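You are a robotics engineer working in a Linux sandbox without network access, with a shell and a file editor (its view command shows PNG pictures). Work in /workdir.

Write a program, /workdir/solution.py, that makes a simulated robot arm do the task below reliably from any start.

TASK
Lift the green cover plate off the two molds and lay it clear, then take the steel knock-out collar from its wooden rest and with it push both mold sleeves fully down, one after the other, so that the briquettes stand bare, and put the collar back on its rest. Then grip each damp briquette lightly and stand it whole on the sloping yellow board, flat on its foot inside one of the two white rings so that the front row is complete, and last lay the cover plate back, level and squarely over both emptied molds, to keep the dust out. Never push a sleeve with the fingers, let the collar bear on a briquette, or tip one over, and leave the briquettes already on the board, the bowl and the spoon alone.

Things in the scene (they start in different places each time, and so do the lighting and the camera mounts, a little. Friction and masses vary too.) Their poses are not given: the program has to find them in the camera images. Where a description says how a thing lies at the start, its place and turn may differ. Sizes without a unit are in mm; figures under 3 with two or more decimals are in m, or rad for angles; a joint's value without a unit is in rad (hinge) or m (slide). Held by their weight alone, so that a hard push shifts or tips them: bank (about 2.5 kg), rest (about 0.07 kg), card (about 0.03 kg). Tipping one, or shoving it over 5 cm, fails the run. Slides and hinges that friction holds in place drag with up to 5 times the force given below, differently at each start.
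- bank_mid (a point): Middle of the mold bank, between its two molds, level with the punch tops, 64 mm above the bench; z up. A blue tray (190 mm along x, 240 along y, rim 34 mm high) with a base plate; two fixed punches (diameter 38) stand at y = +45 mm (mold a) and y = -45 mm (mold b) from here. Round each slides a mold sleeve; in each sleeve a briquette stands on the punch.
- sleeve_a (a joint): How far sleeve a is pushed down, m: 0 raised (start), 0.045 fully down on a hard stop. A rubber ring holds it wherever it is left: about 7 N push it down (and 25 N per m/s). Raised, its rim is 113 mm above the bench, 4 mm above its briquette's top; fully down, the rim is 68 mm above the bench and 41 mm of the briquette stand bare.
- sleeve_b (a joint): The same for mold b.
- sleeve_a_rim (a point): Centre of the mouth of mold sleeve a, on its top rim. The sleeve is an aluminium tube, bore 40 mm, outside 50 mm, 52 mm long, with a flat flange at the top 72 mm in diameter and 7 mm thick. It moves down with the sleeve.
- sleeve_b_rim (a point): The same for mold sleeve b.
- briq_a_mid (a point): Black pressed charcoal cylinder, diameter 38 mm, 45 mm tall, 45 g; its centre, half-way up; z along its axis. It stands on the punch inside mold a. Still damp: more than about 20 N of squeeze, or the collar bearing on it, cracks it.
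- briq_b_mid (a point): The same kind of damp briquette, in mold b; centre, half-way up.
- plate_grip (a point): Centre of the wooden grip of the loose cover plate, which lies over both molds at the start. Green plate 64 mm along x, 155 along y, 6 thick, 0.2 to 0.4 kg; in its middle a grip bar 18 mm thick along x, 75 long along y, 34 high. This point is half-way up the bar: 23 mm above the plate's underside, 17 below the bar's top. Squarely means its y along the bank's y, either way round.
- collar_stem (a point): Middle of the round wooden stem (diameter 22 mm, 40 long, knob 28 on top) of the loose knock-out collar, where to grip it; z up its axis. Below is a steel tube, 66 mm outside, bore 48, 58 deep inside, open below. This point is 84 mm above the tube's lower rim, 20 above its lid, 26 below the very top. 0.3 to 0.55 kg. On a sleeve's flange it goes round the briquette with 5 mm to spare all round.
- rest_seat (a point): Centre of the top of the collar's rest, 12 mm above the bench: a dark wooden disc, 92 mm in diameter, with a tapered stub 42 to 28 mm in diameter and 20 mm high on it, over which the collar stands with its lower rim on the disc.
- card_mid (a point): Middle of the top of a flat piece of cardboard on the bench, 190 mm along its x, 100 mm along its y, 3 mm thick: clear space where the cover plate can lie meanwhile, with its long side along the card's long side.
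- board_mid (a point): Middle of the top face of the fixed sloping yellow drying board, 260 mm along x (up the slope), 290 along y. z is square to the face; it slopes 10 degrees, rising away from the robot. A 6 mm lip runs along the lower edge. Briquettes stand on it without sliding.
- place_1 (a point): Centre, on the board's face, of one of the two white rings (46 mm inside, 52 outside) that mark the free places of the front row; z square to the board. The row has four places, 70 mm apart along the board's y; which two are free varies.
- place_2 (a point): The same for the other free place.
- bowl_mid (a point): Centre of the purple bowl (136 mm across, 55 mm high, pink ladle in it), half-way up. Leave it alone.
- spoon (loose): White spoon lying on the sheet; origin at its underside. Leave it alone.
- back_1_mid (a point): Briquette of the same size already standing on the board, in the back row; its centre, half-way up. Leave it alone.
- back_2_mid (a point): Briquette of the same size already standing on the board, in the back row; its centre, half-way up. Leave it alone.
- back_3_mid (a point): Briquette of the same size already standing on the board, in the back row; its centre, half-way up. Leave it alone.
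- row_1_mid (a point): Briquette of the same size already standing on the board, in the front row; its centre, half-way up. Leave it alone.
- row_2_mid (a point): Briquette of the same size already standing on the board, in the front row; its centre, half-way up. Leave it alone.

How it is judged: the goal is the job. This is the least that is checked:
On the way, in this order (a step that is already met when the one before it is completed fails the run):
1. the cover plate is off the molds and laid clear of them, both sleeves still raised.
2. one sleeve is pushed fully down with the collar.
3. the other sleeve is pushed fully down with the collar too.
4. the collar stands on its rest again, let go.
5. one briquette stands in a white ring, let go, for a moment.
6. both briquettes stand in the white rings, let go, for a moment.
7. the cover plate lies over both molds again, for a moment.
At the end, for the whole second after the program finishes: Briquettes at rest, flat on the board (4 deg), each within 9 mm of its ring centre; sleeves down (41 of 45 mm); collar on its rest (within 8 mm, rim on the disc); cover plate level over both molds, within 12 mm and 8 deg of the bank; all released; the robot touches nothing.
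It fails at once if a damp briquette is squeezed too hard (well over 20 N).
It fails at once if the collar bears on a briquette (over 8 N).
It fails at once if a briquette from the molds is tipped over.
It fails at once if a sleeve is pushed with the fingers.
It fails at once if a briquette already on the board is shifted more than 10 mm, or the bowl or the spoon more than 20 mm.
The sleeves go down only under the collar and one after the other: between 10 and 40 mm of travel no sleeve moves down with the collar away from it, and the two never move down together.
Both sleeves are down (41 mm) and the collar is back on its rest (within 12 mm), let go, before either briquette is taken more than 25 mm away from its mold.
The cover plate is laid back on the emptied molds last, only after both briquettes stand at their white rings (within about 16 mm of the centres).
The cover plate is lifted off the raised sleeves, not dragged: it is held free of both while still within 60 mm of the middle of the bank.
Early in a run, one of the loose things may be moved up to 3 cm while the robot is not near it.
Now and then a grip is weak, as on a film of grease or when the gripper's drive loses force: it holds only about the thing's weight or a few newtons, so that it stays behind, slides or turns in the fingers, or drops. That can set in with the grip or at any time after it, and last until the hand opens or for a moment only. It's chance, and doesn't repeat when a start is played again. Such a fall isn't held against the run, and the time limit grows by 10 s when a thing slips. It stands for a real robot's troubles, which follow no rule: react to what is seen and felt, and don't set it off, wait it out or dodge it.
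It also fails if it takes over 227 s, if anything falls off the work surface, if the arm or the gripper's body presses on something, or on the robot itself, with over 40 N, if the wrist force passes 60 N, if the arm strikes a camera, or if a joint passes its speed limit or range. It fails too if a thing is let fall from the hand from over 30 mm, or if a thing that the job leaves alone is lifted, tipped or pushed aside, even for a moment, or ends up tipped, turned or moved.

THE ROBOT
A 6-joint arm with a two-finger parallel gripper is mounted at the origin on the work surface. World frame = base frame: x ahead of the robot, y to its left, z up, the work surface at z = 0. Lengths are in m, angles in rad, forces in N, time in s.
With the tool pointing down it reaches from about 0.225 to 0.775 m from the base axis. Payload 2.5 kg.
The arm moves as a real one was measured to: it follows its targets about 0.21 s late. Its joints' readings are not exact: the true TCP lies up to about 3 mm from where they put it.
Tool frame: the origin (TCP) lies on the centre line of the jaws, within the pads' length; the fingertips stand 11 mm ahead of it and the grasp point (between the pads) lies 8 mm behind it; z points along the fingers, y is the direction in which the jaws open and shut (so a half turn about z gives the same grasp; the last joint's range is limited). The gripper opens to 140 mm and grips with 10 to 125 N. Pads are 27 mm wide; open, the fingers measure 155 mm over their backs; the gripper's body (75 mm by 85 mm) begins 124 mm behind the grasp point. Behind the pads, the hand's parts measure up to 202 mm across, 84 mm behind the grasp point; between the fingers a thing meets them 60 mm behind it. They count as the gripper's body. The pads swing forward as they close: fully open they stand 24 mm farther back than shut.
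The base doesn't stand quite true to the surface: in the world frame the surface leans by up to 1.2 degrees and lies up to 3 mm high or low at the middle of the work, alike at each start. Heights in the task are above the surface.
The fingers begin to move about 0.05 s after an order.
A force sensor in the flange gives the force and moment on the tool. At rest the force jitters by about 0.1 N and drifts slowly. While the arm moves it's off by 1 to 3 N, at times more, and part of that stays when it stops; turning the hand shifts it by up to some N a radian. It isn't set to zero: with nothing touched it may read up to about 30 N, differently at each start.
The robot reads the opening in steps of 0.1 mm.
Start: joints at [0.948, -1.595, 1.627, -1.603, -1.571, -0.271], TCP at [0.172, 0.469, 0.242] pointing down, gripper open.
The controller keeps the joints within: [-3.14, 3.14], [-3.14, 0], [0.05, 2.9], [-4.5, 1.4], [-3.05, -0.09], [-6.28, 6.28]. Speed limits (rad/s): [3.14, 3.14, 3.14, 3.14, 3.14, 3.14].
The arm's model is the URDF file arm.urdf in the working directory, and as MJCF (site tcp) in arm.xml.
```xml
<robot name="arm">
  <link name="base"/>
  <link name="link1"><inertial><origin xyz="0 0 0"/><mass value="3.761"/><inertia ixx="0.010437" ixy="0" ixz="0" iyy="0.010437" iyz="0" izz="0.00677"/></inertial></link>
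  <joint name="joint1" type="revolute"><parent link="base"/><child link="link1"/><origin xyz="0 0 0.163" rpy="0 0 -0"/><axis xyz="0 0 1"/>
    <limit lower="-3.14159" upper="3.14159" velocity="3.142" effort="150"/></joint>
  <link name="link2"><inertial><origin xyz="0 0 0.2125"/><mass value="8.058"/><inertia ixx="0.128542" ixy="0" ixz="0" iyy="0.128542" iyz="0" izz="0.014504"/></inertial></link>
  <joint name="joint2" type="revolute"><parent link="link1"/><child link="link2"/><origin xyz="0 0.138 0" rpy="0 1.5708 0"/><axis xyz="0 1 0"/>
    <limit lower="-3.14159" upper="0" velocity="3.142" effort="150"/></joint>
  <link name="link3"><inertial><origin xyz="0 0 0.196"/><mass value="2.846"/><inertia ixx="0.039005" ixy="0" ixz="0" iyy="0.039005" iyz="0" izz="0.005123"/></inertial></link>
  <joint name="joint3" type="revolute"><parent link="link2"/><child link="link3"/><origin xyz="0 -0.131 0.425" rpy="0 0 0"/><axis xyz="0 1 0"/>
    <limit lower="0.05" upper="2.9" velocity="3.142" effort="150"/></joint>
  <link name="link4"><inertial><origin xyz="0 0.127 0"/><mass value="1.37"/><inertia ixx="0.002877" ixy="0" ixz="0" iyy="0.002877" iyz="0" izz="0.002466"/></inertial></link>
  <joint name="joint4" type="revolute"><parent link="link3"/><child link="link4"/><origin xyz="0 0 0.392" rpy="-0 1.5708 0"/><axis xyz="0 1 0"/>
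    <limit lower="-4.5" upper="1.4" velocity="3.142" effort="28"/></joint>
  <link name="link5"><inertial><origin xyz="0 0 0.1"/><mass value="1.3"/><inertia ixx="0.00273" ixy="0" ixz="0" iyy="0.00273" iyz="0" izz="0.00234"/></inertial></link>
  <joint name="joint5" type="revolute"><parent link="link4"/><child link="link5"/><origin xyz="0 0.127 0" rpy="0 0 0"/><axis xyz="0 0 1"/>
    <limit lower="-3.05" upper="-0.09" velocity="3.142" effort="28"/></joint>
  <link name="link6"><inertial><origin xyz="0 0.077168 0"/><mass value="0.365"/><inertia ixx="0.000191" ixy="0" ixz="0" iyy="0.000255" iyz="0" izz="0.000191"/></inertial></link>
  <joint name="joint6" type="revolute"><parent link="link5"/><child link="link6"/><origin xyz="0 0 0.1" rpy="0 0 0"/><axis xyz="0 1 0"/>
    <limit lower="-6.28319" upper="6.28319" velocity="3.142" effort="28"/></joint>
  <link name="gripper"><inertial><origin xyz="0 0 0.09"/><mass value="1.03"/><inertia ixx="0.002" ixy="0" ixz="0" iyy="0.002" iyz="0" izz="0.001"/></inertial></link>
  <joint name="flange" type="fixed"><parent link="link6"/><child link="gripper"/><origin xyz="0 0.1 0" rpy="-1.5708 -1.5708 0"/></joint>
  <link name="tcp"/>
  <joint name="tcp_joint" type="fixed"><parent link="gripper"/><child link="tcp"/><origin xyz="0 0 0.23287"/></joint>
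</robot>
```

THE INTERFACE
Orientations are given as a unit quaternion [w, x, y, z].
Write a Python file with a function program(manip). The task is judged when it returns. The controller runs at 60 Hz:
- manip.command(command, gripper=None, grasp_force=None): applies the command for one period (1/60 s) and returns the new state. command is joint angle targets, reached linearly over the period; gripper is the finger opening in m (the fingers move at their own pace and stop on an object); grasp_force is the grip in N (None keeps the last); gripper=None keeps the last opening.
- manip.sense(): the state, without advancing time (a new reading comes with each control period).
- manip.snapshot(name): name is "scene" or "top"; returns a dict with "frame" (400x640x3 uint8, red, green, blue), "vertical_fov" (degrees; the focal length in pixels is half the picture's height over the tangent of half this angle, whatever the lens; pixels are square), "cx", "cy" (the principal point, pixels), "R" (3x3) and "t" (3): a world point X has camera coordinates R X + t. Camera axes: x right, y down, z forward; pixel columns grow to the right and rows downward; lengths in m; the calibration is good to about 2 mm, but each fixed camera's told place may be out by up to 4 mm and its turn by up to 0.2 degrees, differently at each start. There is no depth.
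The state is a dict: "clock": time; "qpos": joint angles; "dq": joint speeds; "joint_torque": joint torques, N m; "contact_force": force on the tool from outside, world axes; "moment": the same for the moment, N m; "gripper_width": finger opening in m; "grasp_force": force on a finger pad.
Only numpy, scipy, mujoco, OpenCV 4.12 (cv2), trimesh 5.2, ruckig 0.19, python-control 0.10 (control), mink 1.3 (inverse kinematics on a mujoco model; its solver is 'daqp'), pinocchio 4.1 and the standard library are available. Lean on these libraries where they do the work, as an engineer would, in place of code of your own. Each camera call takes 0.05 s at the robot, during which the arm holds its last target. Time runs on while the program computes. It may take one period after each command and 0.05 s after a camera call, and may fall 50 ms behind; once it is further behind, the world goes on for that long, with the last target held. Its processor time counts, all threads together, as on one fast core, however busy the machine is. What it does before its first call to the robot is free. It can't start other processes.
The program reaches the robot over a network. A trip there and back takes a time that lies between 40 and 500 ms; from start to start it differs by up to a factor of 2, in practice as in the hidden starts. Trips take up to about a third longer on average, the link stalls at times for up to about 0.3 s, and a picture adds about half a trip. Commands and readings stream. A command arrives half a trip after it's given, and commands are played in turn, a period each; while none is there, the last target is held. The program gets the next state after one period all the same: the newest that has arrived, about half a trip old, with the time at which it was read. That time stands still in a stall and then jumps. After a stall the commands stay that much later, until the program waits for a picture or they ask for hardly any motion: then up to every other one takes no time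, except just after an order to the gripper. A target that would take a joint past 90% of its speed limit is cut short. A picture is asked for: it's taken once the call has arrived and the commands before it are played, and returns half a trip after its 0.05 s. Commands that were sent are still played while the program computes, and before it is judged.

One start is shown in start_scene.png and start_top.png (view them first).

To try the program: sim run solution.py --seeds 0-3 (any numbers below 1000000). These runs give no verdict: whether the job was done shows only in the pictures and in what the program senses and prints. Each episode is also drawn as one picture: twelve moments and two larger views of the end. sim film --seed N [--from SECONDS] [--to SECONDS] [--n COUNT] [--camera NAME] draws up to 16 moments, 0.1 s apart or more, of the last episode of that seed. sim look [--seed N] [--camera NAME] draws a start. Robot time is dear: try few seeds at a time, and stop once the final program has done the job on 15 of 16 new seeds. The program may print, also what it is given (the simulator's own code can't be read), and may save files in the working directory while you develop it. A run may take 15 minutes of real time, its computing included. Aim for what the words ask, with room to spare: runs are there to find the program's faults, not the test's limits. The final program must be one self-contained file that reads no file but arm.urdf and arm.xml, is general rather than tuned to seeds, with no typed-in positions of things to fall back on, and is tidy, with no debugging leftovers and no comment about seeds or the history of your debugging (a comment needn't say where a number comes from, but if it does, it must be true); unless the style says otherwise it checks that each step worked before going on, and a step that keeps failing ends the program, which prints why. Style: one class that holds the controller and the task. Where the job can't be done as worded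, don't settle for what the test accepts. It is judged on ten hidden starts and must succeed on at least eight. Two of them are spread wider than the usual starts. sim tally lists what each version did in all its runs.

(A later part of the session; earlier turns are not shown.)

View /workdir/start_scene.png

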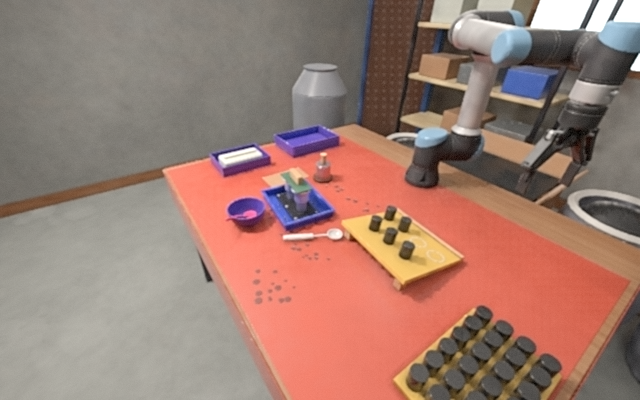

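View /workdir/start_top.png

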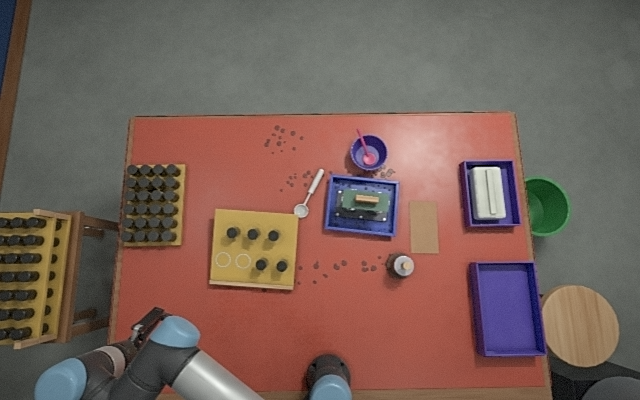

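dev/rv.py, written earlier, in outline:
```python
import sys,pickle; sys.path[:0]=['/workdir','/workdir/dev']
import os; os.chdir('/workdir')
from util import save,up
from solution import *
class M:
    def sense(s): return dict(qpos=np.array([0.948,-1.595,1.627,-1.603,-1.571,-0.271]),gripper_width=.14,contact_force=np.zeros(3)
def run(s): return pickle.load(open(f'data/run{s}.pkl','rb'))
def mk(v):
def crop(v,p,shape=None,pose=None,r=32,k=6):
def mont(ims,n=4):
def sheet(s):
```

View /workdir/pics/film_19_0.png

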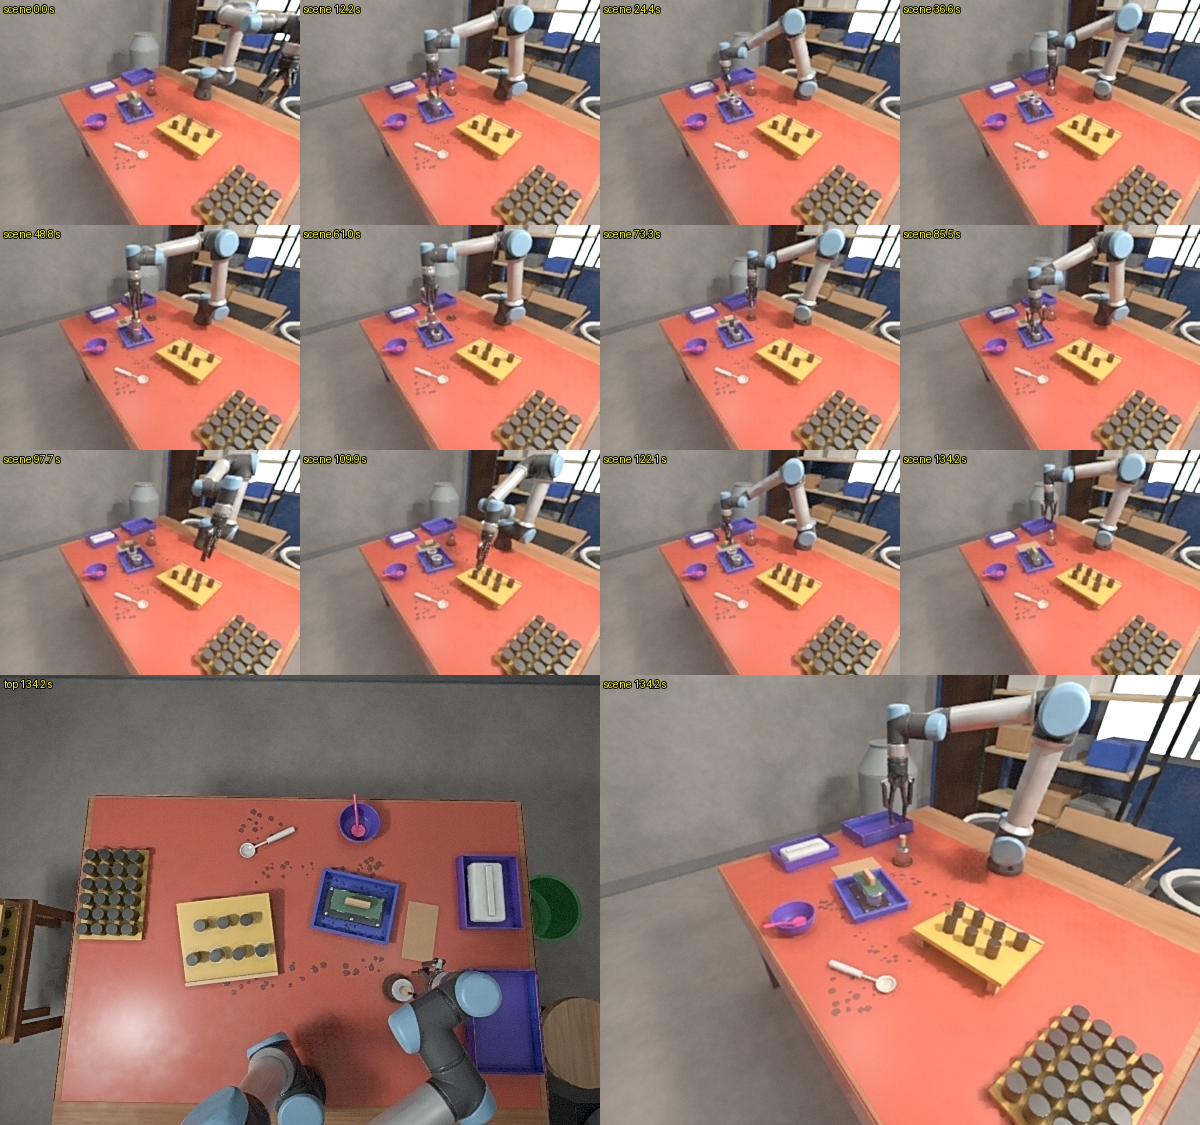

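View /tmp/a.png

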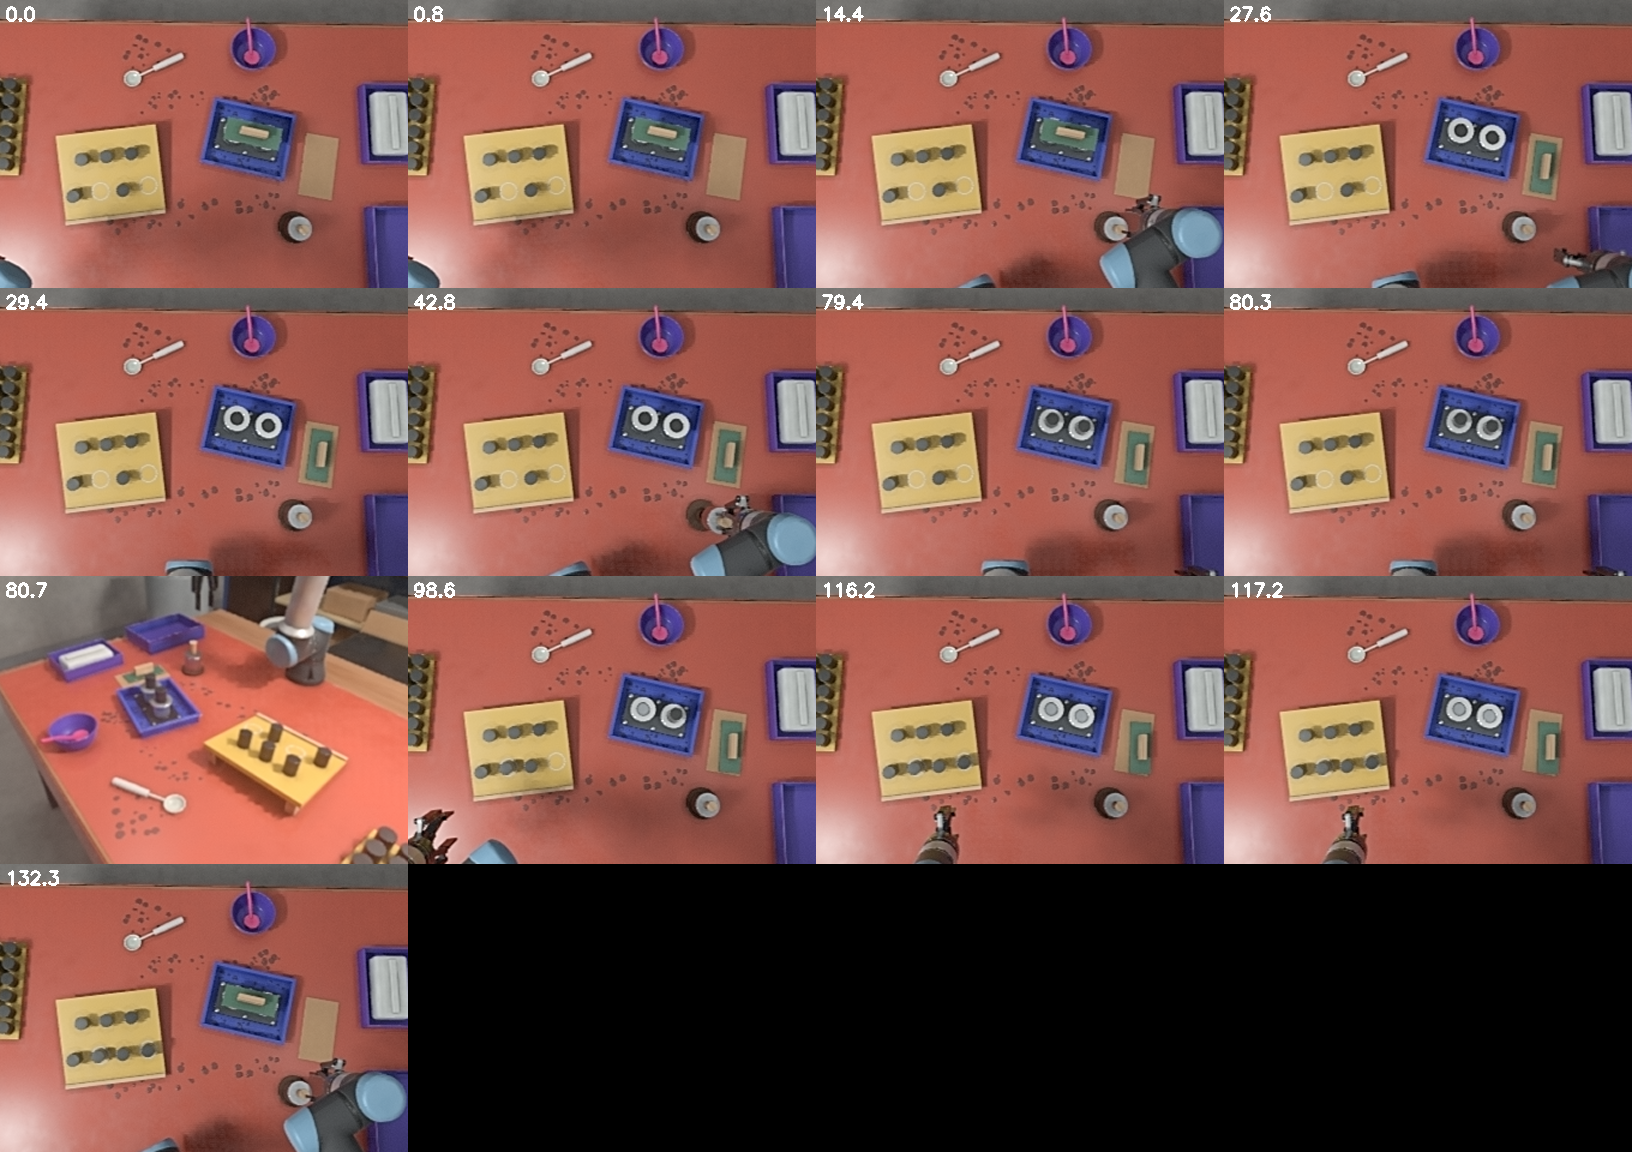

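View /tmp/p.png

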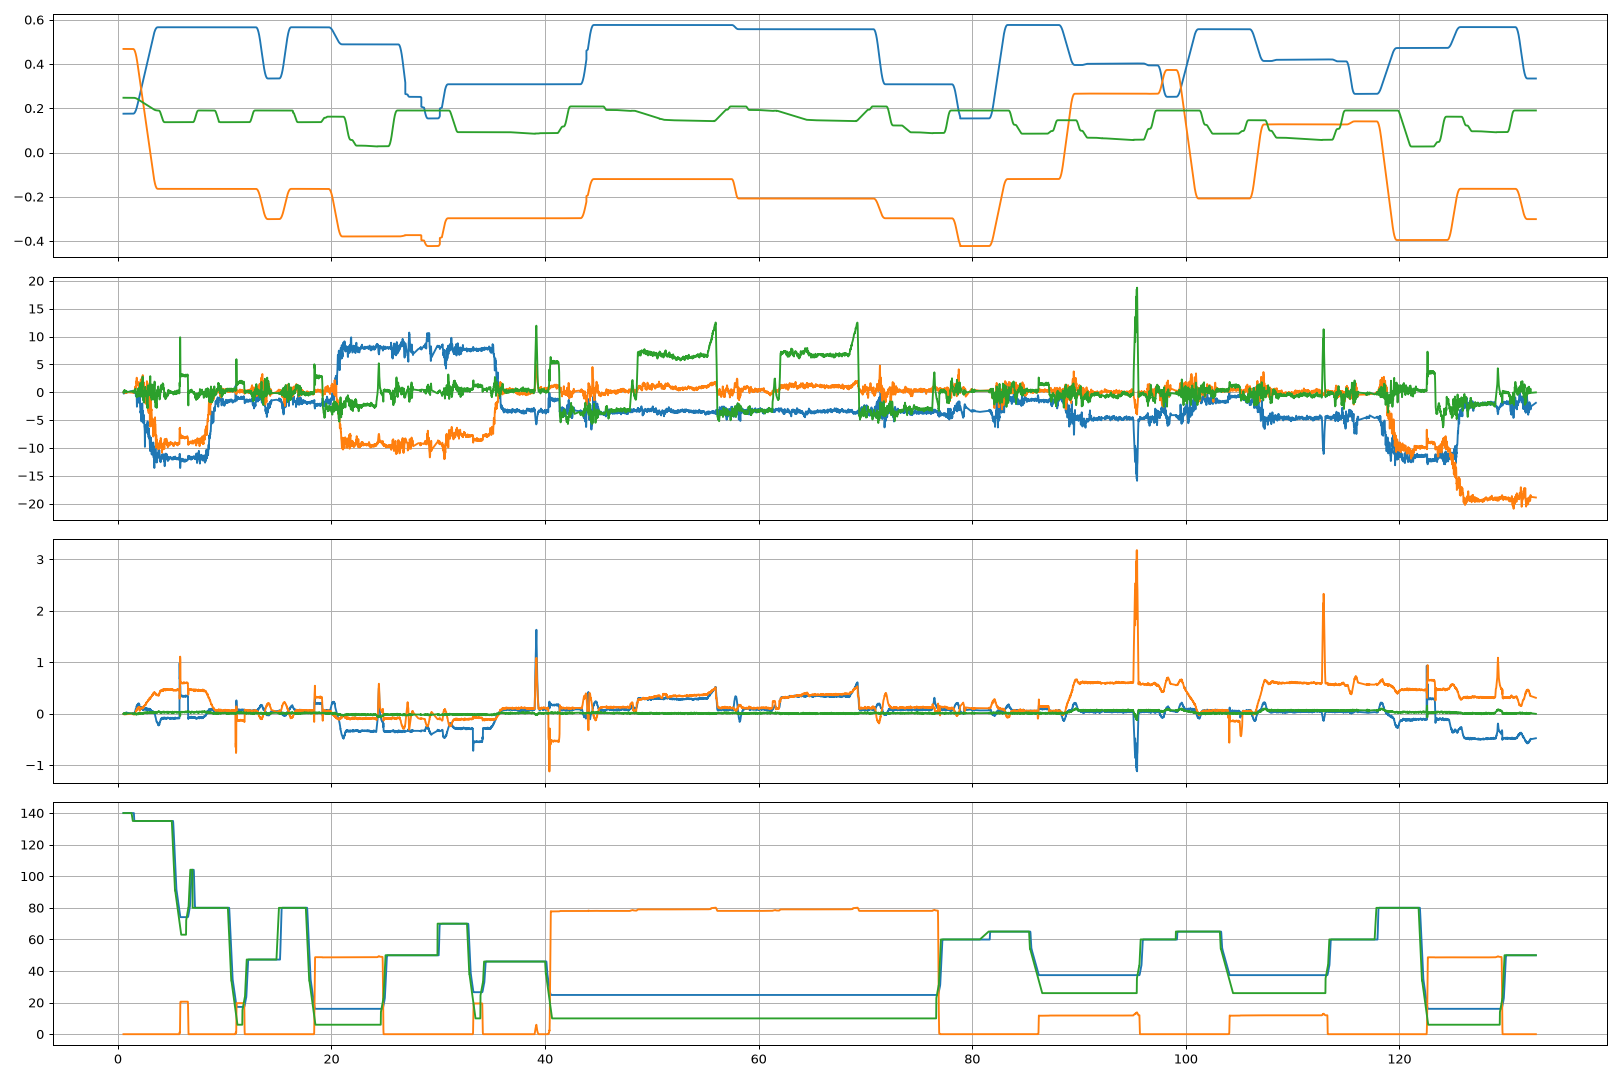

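```bash
cd /workdir/dev; cat > t3.py <<'E'
from rv import *
V=list(map(mk,run(0)['views'])); ims=[]
for i,h in [(1,.113),(2,.113),(3,.003),(4,.003),(11,.003),(12,.068)]:
    J.view=v=V[i]; red, green, blue = np.moveaxis(v.rgb, -1, 0)
    g = J.search_rectangle(green - np.maximum(red, blue) > 0.02, h + PLATE_THICK,(0.064, 0.155), "cover plate")
    a=J.fit(PLATE,lying_at(h),g,shaded=(0,2)); b=J.fit(BAR,lying_at(h),a,shaded=(0,1)); c=J.fit(PLATE,lying_at(h),a,shaded=(0,2,3)); d=J.fit(PLATE[:1],lying_at(h),a,shaded=(0,2))
    print(v.t,a*1e3,b*1e3,c*1e3,d*1e3)
    ims+=[crop(v,np.r_[b[:2],h]),crop(v,np.r_[b[:2],h],PLATE,lying_at(h)(b))]
J.view=v=V[5]; p,R=J.find_molds(np.array([.566,-.164])); p=p+.113*UP; ims+=[crop(v,p),crop(v,p,RAISED_MOLDS,(p,R))]
ims+=[crop(V[6],p),crop(V[9],p)]
save('/tmp/a.png',mont(ims))
E
python3 t3.py
```

View /tmp/a.png

```text
0.825 [ 567.21 -165.22 -206.5 ] [ 566.08 -164.31 -198.68] [ 566.4  -165.71 -205.95] [ 564.99 -165.37 -200.01]
14.3833 [ 565.43 -165.74 -202.61] [ 567.39 -166.53 -195.83] [ 566.89 -166.38 -213.32] [ 564.66 -166.04 -205.62]
27.65 [ 485.19 -379.13 1405.68] [ 484.57 -380.54 1394.39] [ 485.17 -379.49 1404.25] [ 485.39 -381.44 1403.25]
29.375 [ 484.93 -379.15 1406.91] [ 484.21 -380.69 1384.62] [ 484.8  -379.44 1404.49] [ 485.07 -381.37 1404.02]
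117.2083 [  472.01  -393.35 -1639.01] [  472.22  -395.67 -1656.37] [  472.01  -393.57 -1639.48] [  471.78  -395.54 -1638.28]
132.3167 [ 564.93 -161.85 -209.85] [ 564.06 -160.05 -217.75] [ 566.25 -163.   -206.68] [ 565.36 -163.39 -207.31]
```

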